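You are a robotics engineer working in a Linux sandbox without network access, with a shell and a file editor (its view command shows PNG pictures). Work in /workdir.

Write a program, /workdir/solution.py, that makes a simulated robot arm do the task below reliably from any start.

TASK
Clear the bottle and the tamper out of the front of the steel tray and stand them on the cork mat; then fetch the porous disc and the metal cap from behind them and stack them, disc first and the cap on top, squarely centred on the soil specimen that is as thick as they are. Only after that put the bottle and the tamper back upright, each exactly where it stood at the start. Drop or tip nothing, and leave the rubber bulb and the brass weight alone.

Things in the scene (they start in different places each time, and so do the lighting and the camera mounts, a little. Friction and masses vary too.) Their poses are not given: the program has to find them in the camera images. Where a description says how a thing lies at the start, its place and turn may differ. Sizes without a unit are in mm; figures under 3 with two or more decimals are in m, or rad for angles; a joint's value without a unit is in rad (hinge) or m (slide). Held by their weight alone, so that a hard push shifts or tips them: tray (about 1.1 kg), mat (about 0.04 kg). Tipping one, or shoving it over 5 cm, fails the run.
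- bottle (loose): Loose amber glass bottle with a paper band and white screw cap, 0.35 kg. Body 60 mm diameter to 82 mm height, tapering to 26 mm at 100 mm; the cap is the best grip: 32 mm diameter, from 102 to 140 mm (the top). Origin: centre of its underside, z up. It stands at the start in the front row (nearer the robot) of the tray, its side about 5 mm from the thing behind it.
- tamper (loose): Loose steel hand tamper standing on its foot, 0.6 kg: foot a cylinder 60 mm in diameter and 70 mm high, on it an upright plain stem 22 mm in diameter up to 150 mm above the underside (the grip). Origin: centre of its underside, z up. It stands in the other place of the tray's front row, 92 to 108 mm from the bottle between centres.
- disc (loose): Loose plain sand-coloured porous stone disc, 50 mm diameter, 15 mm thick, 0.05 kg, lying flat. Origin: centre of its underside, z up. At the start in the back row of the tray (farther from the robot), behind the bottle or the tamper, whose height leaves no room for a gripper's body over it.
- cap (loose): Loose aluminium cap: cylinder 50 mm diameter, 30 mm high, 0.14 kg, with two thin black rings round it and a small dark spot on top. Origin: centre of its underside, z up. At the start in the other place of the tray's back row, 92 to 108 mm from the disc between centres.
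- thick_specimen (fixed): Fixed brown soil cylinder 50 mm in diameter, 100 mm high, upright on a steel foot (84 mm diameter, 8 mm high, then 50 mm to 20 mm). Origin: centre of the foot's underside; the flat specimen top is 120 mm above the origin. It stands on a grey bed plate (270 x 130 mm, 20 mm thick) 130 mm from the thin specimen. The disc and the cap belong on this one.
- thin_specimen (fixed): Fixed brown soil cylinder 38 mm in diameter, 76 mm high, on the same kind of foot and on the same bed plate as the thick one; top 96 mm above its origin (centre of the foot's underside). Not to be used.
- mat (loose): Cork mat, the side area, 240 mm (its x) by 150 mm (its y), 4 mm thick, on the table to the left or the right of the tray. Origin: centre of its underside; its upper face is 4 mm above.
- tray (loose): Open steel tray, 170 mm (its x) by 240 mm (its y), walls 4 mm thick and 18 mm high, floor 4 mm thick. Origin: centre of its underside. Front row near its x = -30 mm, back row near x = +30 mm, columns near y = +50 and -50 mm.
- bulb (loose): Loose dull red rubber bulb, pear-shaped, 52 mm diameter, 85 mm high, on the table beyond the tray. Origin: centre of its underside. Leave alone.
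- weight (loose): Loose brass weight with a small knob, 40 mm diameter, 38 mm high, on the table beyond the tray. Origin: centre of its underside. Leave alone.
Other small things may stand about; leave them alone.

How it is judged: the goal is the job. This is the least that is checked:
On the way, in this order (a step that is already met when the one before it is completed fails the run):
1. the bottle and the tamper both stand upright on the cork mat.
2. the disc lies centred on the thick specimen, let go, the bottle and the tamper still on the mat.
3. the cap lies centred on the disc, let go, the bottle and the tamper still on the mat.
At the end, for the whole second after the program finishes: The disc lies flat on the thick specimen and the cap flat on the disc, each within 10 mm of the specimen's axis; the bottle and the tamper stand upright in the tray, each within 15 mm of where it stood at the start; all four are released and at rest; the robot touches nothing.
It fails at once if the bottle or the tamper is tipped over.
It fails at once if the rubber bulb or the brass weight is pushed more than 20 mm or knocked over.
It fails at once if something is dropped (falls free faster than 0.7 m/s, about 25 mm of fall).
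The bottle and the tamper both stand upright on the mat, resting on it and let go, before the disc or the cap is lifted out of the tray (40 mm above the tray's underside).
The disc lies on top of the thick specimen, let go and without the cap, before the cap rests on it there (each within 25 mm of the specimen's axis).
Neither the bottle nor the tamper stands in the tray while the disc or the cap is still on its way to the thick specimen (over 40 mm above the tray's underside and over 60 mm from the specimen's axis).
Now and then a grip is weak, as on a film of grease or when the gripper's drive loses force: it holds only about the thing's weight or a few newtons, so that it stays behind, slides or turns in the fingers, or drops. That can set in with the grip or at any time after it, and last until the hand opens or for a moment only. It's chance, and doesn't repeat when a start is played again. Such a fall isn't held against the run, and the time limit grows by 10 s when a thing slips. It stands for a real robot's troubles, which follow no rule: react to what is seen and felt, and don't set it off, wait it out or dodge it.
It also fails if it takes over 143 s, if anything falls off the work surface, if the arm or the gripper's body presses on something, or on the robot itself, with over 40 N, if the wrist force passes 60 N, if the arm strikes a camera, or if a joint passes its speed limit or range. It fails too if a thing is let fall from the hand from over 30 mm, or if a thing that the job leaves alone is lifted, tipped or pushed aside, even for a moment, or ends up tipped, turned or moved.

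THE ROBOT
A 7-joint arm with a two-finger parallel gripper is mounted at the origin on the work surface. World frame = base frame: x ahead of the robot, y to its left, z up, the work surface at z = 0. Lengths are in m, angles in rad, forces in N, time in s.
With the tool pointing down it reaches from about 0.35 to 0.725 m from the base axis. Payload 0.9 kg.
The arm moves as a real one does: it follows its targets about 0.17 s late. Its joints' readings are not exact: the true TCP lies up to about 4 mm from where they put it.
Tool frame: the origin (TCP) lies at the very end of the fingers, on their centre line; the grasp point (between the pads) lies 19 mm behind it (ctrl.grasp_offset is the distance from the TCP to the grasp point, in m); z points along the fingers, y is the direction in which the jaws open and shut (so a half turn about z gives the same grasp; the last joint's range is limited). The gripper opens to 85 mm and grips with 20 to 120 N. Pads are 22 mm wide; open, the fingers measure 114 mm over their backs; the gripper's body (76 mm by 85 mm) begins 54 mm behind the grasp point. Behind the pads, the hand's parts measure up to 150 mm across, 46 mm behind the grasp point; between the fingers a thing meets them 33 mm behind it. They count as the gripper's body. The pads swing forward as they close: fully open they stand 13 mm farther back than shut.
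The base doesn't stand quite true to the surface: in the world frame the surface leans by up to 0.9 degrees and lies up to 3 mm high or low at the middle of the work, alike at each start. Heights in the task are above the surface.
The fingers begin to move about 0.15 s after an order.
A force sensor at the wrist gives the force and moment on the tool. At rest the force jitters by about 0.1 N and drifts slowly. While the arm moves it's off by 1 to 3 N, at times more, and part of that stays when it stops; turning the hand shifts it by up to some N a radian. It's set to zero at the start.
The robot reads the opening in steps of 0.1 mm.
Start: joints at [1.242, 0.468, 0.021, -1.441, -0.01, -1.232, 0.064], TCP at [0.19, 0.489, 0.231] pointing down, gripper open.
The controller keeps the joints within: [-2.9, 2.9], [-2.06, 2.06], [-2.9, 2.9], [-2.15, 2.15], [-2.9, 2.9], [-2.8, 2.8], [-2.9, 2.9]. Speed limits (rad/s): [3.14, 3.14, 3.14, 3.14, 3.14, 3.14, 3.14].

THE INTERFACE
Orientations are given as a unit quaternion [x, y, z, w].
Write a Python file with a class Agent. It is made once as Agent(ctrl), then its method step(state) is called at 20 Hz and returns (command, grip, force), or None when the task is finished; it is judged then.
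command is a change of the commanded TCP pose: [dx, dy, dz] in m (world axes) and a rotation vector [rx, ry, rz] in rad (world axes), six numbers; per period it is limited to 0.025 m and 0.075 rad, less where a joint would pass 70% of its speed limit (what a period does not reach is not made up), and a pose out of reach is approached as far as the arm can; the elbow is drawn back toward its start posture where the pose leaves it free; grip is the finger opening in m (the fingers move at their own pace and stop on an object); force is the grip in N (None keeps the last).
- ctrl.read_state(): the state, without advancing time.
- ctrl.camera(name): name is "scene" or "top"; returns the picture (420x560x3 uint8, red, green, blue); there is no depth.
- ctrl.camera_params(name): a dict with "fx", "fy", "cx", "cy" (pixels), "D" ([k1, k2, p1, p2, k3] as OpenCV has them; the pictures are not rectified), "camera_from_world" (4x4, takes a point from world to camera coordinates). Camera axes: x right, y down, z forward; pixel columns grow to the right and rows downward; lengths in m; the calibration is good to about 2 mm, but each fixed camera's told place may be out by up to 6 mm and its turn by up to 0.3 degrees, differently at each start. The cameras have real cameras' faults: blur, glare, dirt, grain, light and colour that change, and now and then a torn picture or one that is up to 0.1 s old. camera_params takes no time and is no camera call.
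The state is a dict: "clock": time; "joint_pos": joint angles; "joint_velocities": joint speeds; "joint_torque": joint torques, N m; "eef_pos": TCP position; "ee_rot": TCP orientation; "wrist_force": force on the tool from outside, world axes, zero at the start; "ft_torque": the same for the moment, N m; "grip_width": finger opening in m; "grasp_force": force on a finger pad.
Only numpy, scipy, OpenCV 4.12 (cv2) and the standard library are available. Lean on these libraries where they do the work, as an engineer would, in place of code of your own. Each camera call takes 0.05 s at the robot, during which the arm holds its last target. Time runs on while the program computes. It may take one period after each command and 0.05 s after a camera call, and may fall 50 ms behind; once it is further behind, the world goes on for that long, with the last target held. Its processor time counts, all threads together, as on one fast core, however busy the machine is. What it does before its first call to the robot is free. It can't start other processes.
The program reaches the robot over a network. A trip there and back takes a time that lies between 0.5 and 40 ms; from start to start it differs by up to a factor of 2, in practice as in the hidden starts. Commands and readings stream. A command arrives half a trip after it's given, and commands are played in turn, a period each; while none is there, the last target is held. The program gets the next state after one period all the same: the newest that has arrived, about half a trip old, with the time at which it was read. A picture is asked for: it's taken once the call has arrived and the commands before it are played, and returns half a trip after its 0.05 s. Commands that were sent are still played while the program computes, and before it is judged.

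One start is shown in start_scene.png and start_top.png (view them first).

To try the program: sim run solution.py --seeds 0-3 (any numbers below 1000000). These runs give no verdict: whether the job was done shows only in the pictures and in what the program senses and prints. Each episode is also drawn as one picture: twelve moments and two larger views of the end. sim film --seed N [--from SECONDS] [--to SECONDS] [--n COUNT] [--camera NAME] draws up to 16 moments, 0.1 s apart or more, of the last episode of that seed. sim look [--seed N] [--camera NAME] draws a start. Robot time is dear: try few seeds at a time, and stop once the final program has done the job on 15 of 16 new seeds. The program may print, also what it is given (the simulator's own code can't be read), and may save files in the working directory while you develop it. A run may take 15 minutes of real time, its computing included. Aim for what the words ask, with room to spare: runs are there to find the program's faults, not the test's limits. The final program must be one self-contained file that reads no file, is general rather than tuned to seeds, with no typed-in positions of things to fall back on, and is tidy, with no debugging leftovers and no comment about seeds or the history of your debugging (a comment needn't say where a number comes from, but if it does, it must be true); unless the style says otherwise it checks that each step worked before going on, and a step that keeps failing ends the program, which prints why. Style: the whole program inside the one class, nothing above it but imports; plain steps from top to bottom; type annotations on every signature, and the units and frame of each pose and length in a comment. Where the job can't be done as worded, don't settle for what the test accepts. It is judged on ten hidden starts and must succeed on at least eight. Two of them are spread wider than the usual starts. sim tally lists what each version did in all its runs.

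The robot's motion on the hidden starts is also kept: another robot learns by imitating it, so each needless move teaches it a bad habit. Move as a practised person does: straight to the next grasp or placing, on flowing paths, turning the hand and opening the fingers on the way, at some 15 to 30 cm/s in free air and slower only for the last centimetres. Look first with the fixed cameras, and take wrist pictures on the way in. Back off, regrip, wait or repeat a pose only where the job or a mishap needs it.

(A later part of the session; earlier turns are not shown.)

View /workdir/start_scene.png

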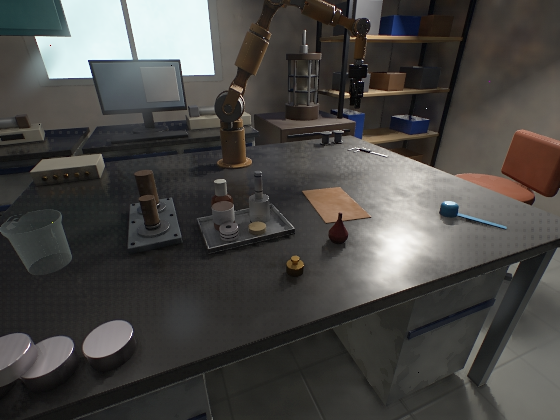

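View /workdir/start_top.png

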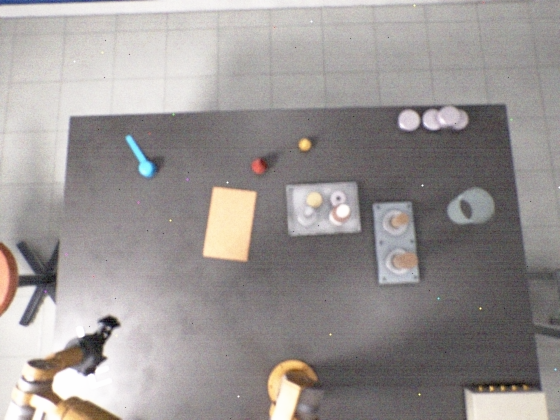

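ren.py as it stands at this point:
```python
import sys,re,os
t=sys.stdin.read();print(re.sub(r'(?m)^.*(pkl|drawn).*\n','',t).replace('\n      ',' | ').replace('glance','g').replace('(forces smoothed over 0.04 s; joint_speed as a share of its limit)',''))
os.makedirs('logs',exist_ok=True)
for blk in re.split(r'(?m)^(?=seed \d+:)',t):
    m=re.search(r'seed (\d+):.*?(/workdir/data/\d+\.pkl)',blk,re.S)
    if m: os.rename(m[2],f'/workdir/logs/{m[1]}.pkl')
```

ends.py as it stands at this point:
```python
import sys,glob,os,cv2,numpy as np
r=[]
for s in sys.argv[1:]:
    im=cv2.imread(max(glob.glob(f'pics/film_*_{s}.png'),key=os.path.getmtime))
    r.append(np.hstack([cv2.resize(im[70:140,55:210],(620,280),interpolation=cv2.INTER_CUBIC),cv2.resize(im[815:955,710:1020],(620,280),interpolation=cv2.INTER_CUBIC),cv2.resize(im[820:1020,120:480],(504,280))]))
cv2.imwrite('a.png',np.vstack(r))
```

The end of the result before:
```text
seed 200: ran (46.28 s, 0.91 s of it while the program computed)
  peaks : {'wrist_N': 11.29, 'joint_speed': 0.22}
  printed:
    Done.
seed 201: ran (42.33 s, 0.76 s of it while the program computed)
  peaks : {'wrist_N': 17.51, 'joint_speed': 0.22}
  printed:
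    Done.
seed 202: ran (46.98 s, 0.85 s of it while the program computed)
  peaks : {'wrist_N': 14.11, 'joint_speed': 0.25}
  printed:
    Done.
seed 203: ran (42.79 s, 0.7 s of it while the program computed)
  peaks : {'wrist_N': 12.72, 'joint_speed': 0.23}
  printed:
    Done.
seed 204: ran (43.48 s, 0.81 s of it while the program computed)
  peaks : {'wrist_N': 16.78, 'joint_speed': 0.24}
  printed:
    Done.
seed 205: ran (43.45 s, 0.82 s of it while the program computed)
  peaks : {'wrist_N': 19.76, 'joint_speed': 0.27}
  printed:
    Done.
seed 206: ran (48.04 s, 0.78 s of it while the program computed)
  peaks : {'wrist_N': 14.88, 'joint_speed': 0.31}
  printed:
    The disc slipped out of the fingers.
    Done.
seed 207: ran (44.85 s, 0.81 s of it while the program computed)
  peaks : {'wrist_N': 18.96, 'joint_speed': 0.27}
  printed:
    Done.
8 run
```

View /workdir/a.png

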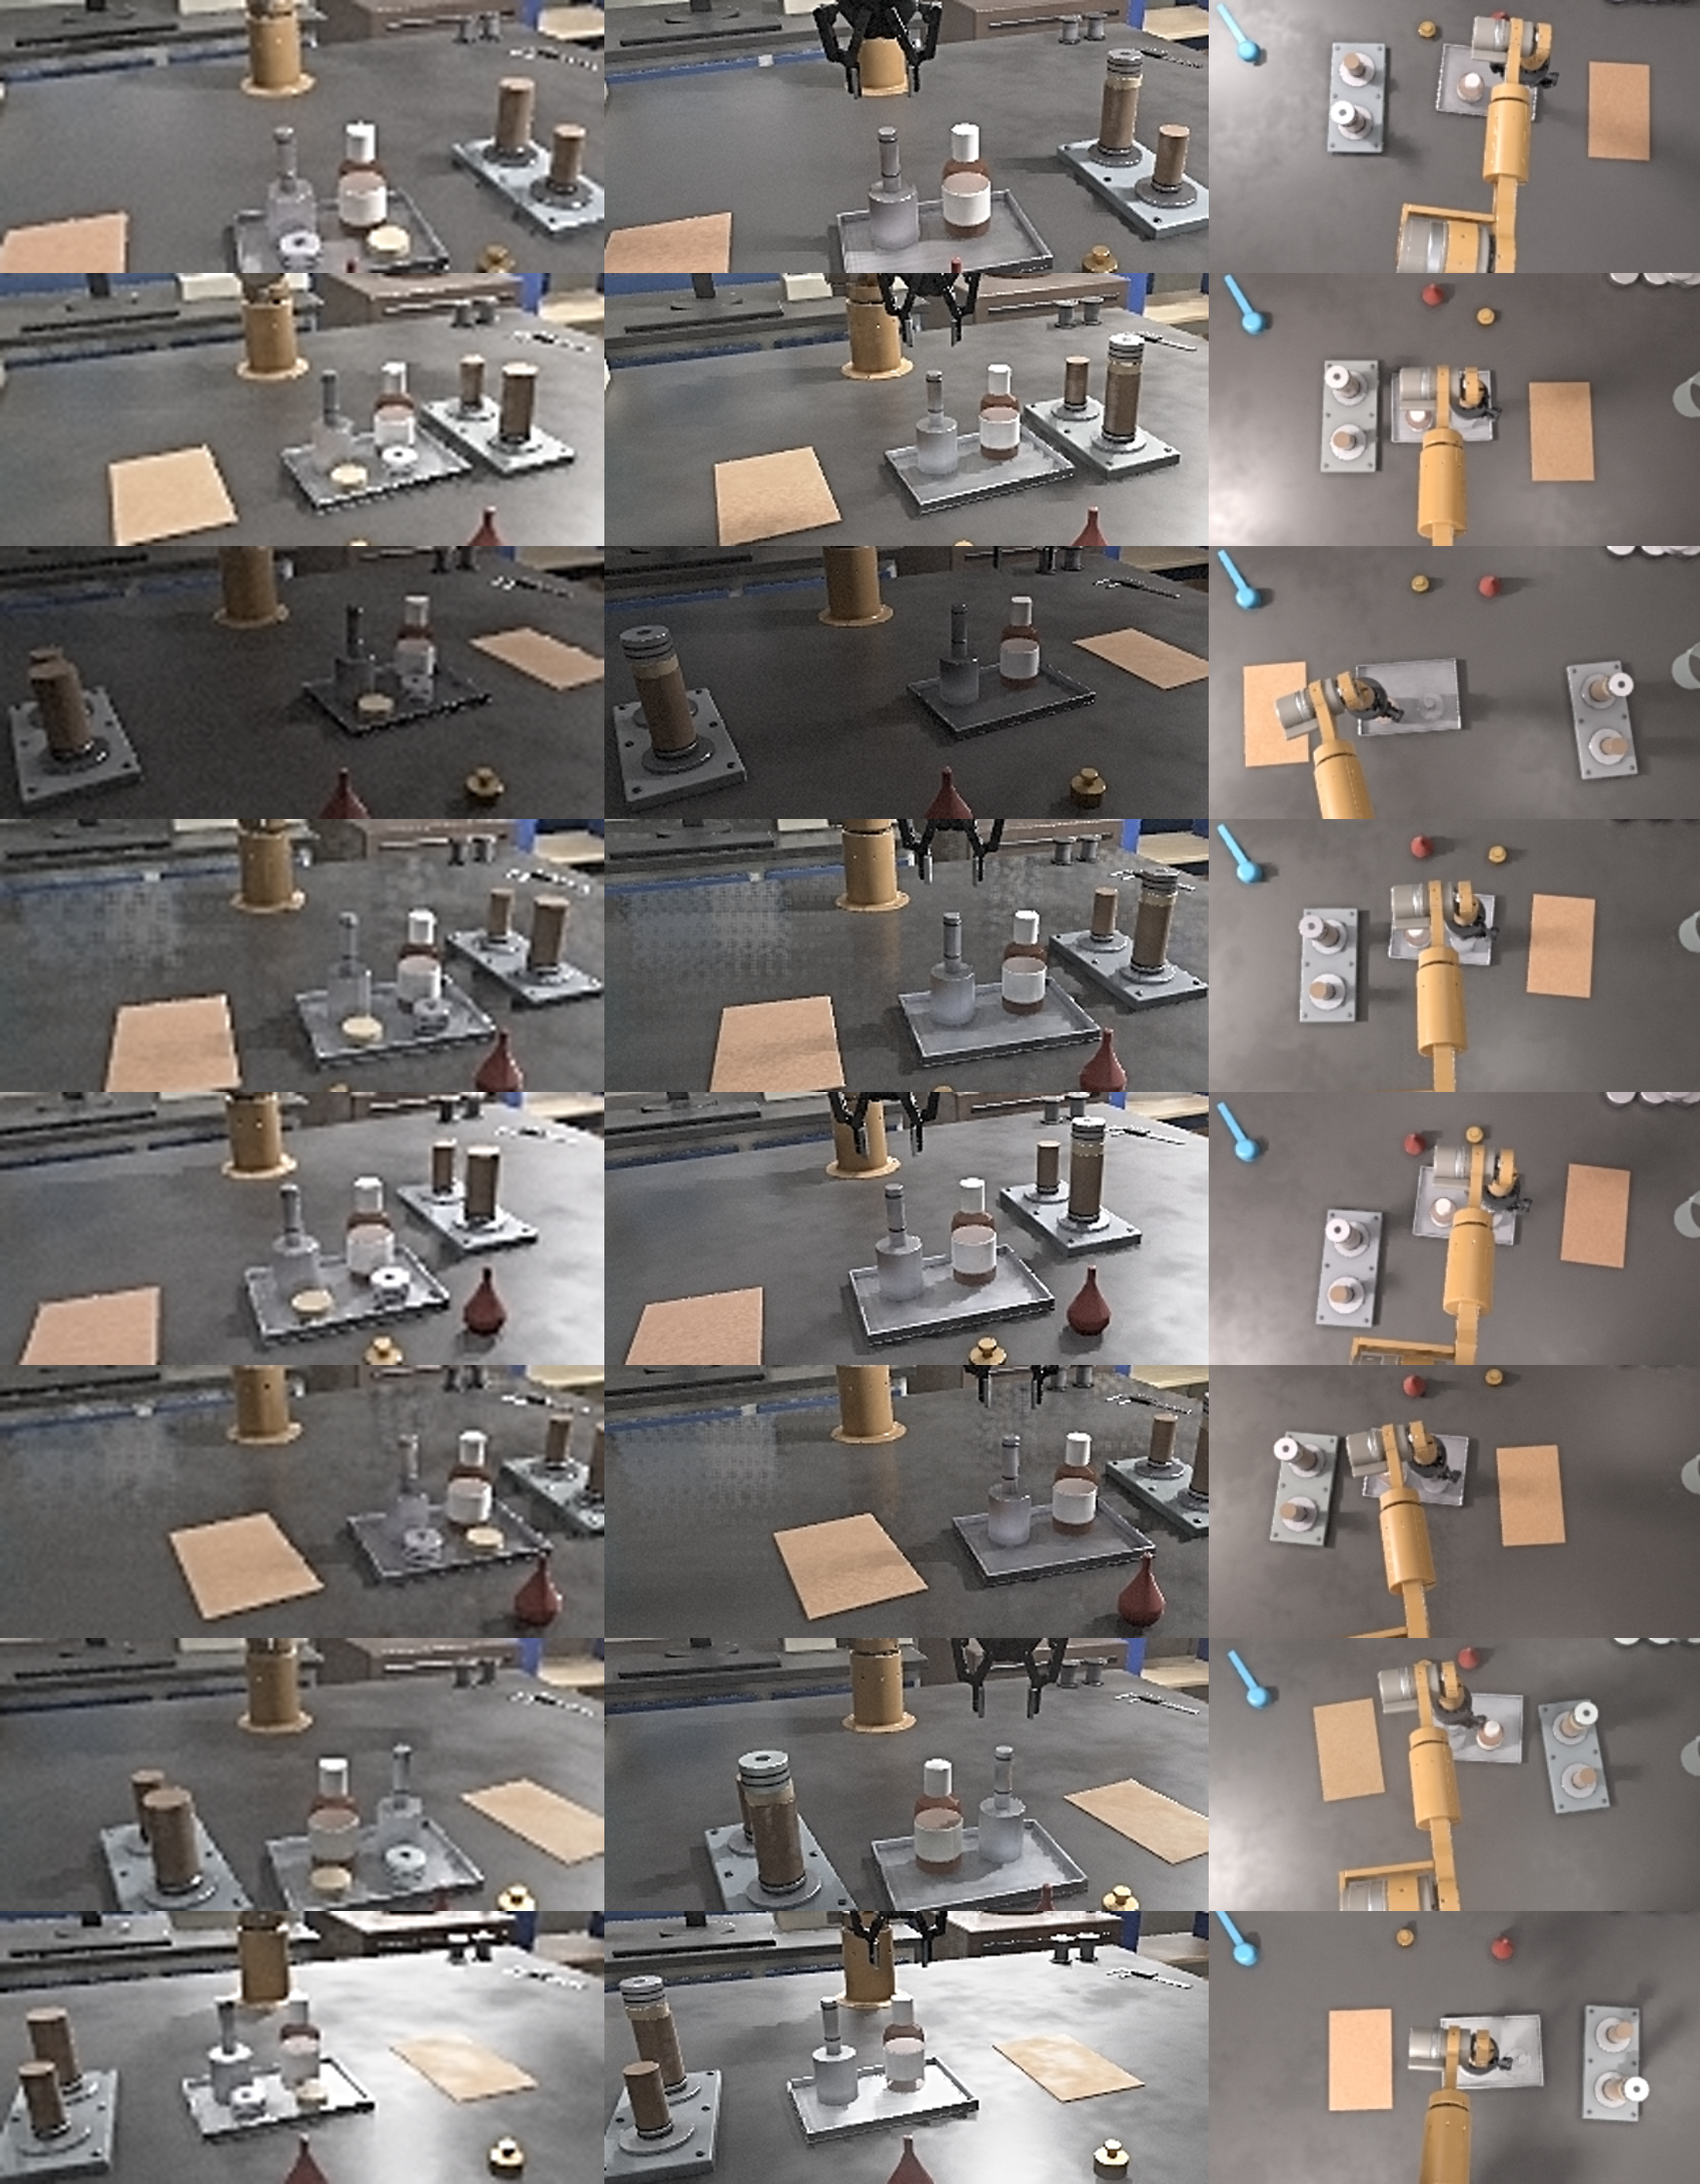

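```bash
cd /workdir; sim run solution.py --seeds 208-215 | python3 ren.py; sed -i 's/70:140,55:210/72:146,52:218/; s/815:955,710:1020/819:967,704:1036/' ends.py; python3 ends.py $(seq 208 215); sim tally
```

View /workdir/a.png

```text
seed 208: ran (47.99 s, 0.88 s of it while the program computed)
  peaks : {'wrist_N': 18.62, 'joint_speed': 0.33}
  printed:
    Done.
seed 209: ran (48.43 s, 0.88 s of it while the program computed)
  peaks : {'wrist_N': 13.78, 'joint_speed': 0.26}
  printed:
    The disc slipped out of the fingers.
    Done.
seed 210: ran (46.36 s, 0.76 s of it while the program computed)
  peaks : {'wrist_N': 10.25, 'joint_speed': 0.24}
  printed:
    Done.
seed 211: ran (44.88 s, 0.72 s of it while the program computed)
  peaks : {'wrist_N': 17.94, 'joint_speed': 0.21}
  printed:
    Done.
seed 212: ran (43.82 s, 0.82 s of it while the program computed)
  peaks : {'wrist_N': 10.11, 'joint_speed': 0.18}
  printed:
    Done.
seed 213: ran (45.69 s, 0.82 s of it while the program computed)
  peaks : {'wrist_N': 22.53, 'joint_speed': 0.24}
  printed:
    Done.
seed 214: ran (44.78 s, 0.72 s of it while the program computed)
  peaks : {'wrist_N': 16.14, 'joint_speed': 0.26}
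  printed:
    Done.
seed 215: ran (44.13 s, 0.74 s of it while the program computed)
  peaks : {'wrist_N': 17.17, 'joint_speed': 0.24}
  printed:
    Done.
8 run

version 1, grab.py: 4 runs, on seeds 0-3; peak wrist force 0 N, highest fall 0 mm, largest shift of a thing to be left alone 0 mm
version 2, grab.py: 40 runs, on seeds 4-19,100-123; peak wrist force 0 N, highest fall 0 mm, largest shift of a thing to be left alone 0 mm
version 3, p1.py: 2 runs, on seeds 3-4; peak wrist force 23 N, highest fall 0 mm, largest shift of a thing to be left alone 3 mm
version 4, probe.py: 3 runs, on seeds 11-13; peak wrist force 49 N, highest fall 0 mm, largest shift of a thing to be left alone 0 mm
version 5, dev.py: 4 runs, on seeds 13,16-17,19; peak wrist force 23 N, highest fall 0 mm, largest shift of a thing to be left alone 5 mm
version 6, dev.py: 6 runs, on seeds 20-25; peak wrist force 21 N, highest fall 0 mm, largest shift of a thing to be left alone 343 mm
version 7, droptest.py: 4 runs, on seeds 20-23; peak wrist force 26 N, highest fall 138 mm, largest shift of a thing to be left alone 358 mm
version 8, dev.py: 6 runs, on seeds 26-31; peak wrist force 21 N, highest fall 0 mm, largest shift of a thing to be left alone 2 mm
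version 9, dev.py: 4 runs, on seeds 5,111,115,118; peak wrist force 23 N, highest fall 0 mm, largest shift of a thing to be left alone 3 mm
version 10, chk.py: 1 runs, on seeds 32; peak wrist force 18 N, highest fall 0 mm, largest shift of a thing to be left alone 358 mm
version 11, droptest.py: 2 runs, on seeds 33-34; peak wrist force 7 N, highest fall 36 mm, largest shift of a thing to be left alone 345 mm
version 12, solution.py as it stands: 16 runs, on seeds 200-215; peak wrist force 22 N, highest fall 0 mm, largest shift of a thing to be left alone 4 mm
```

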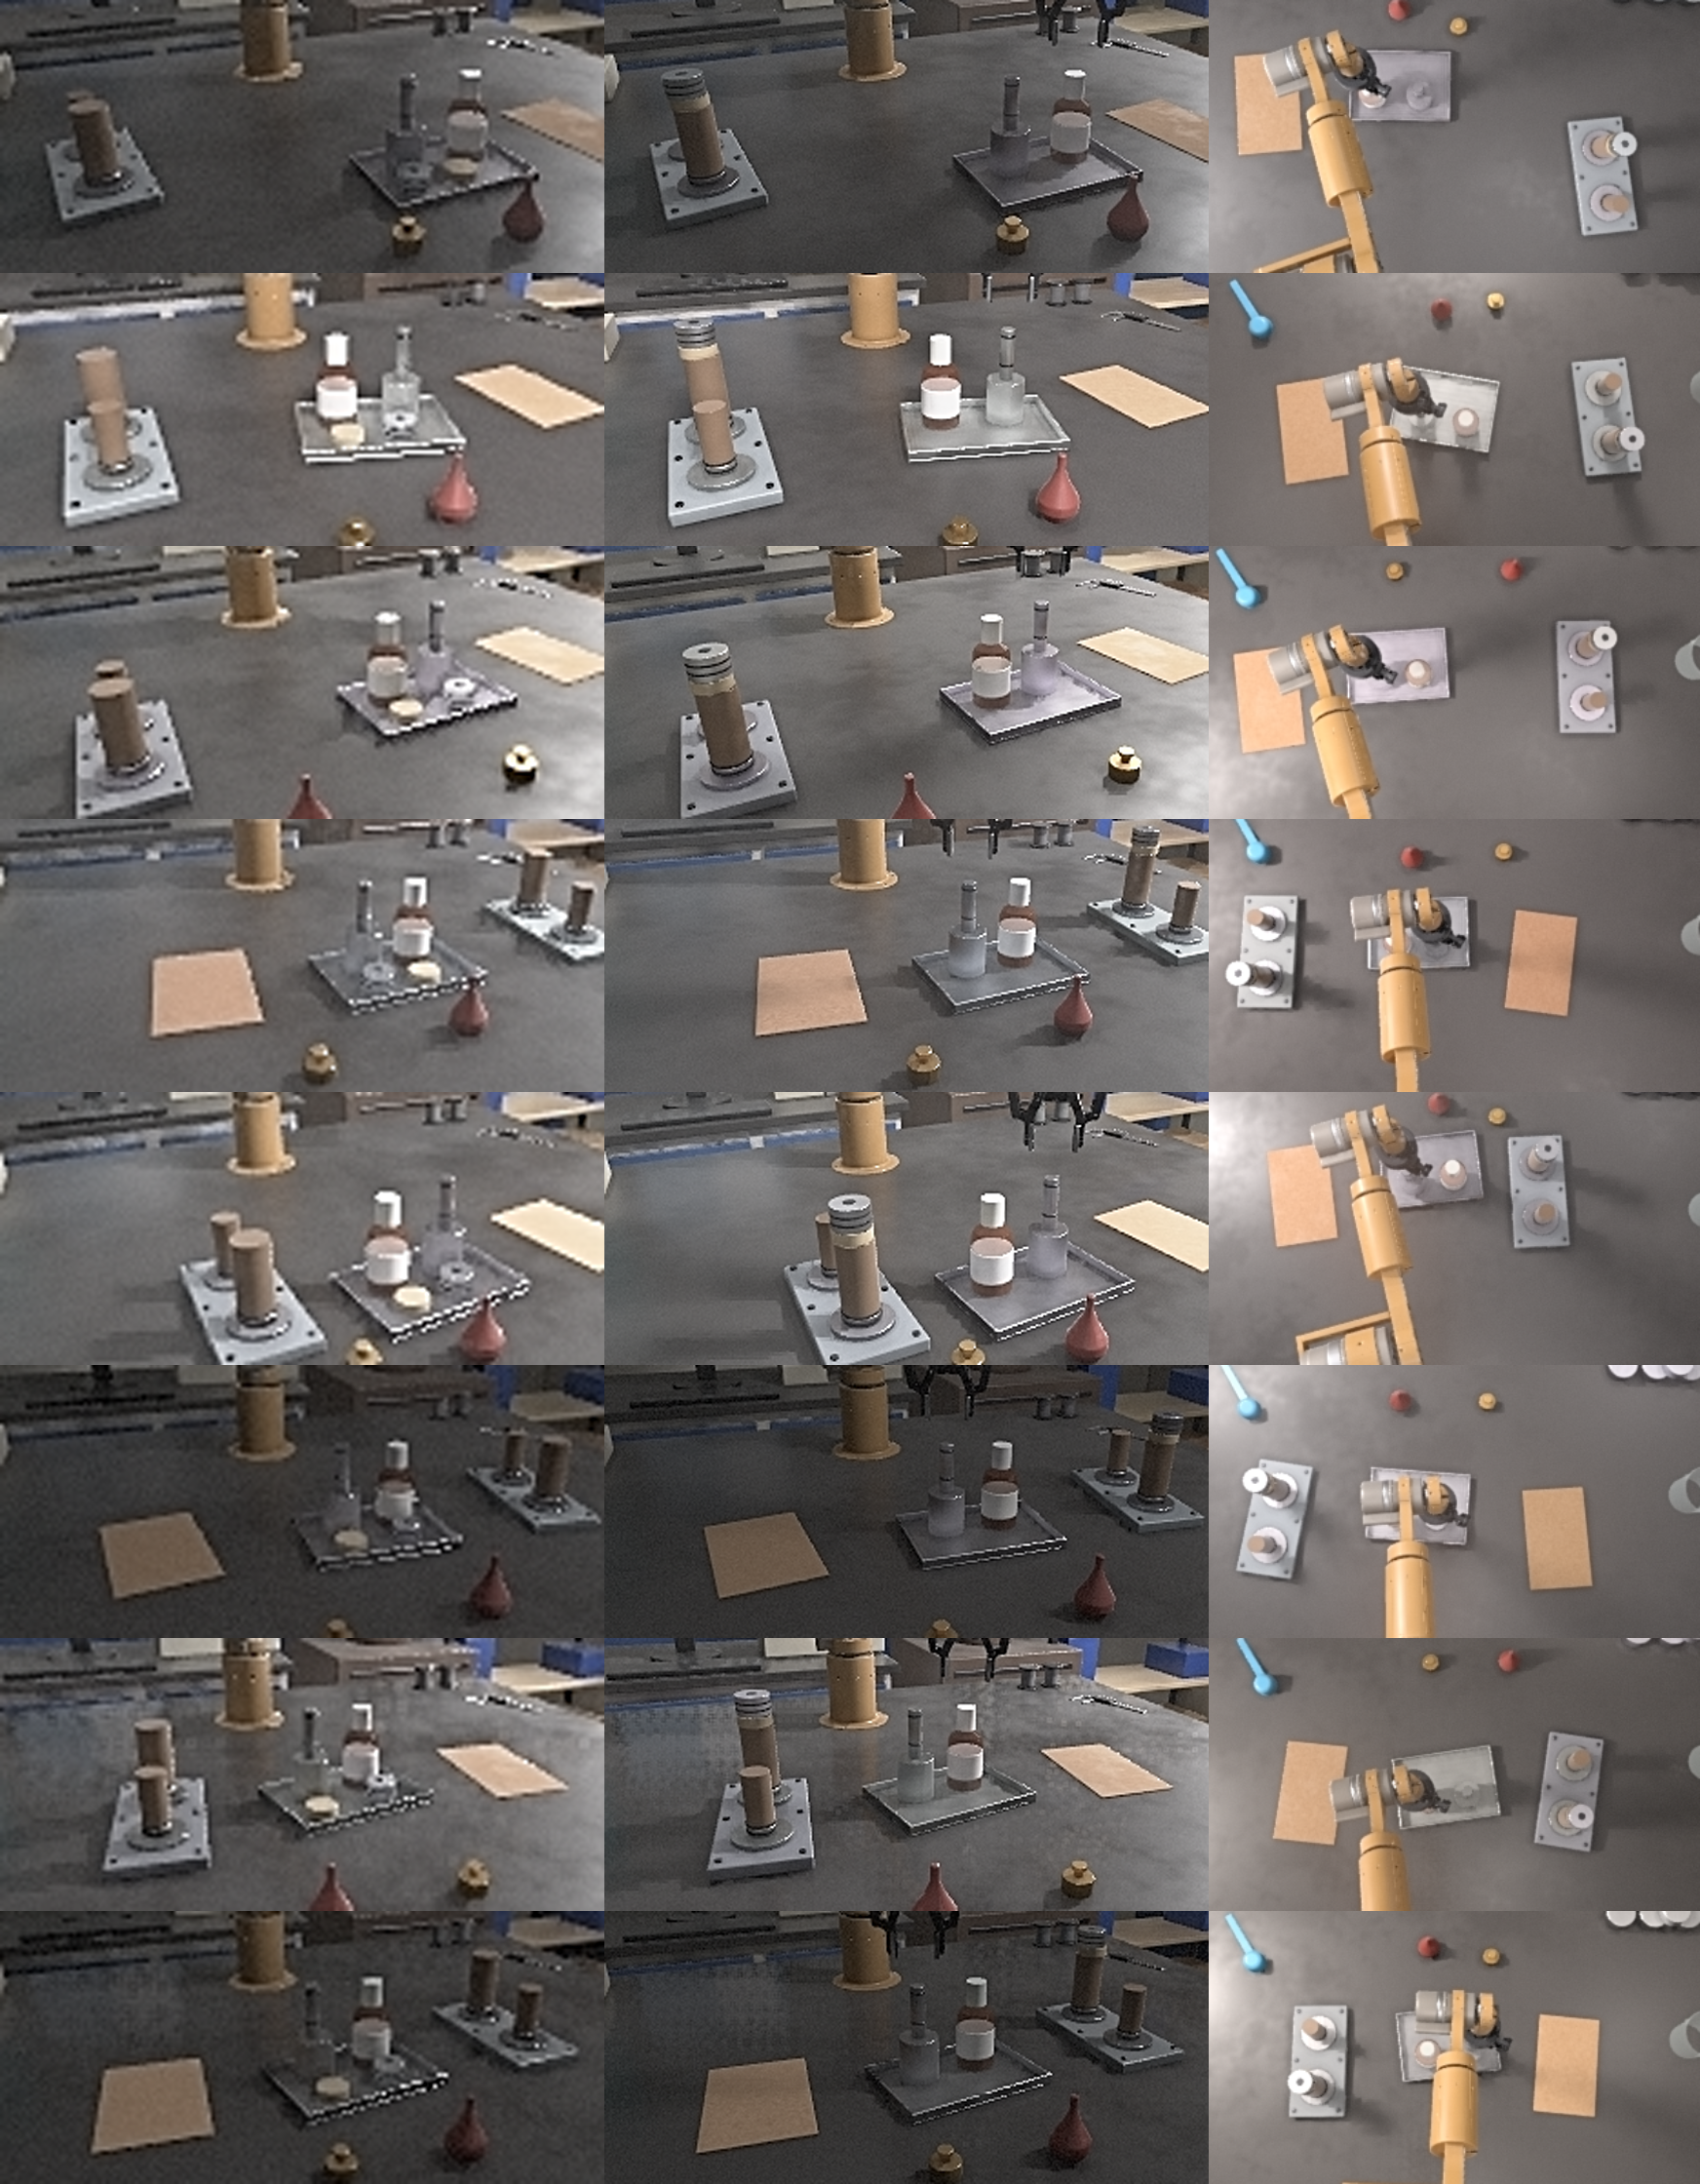

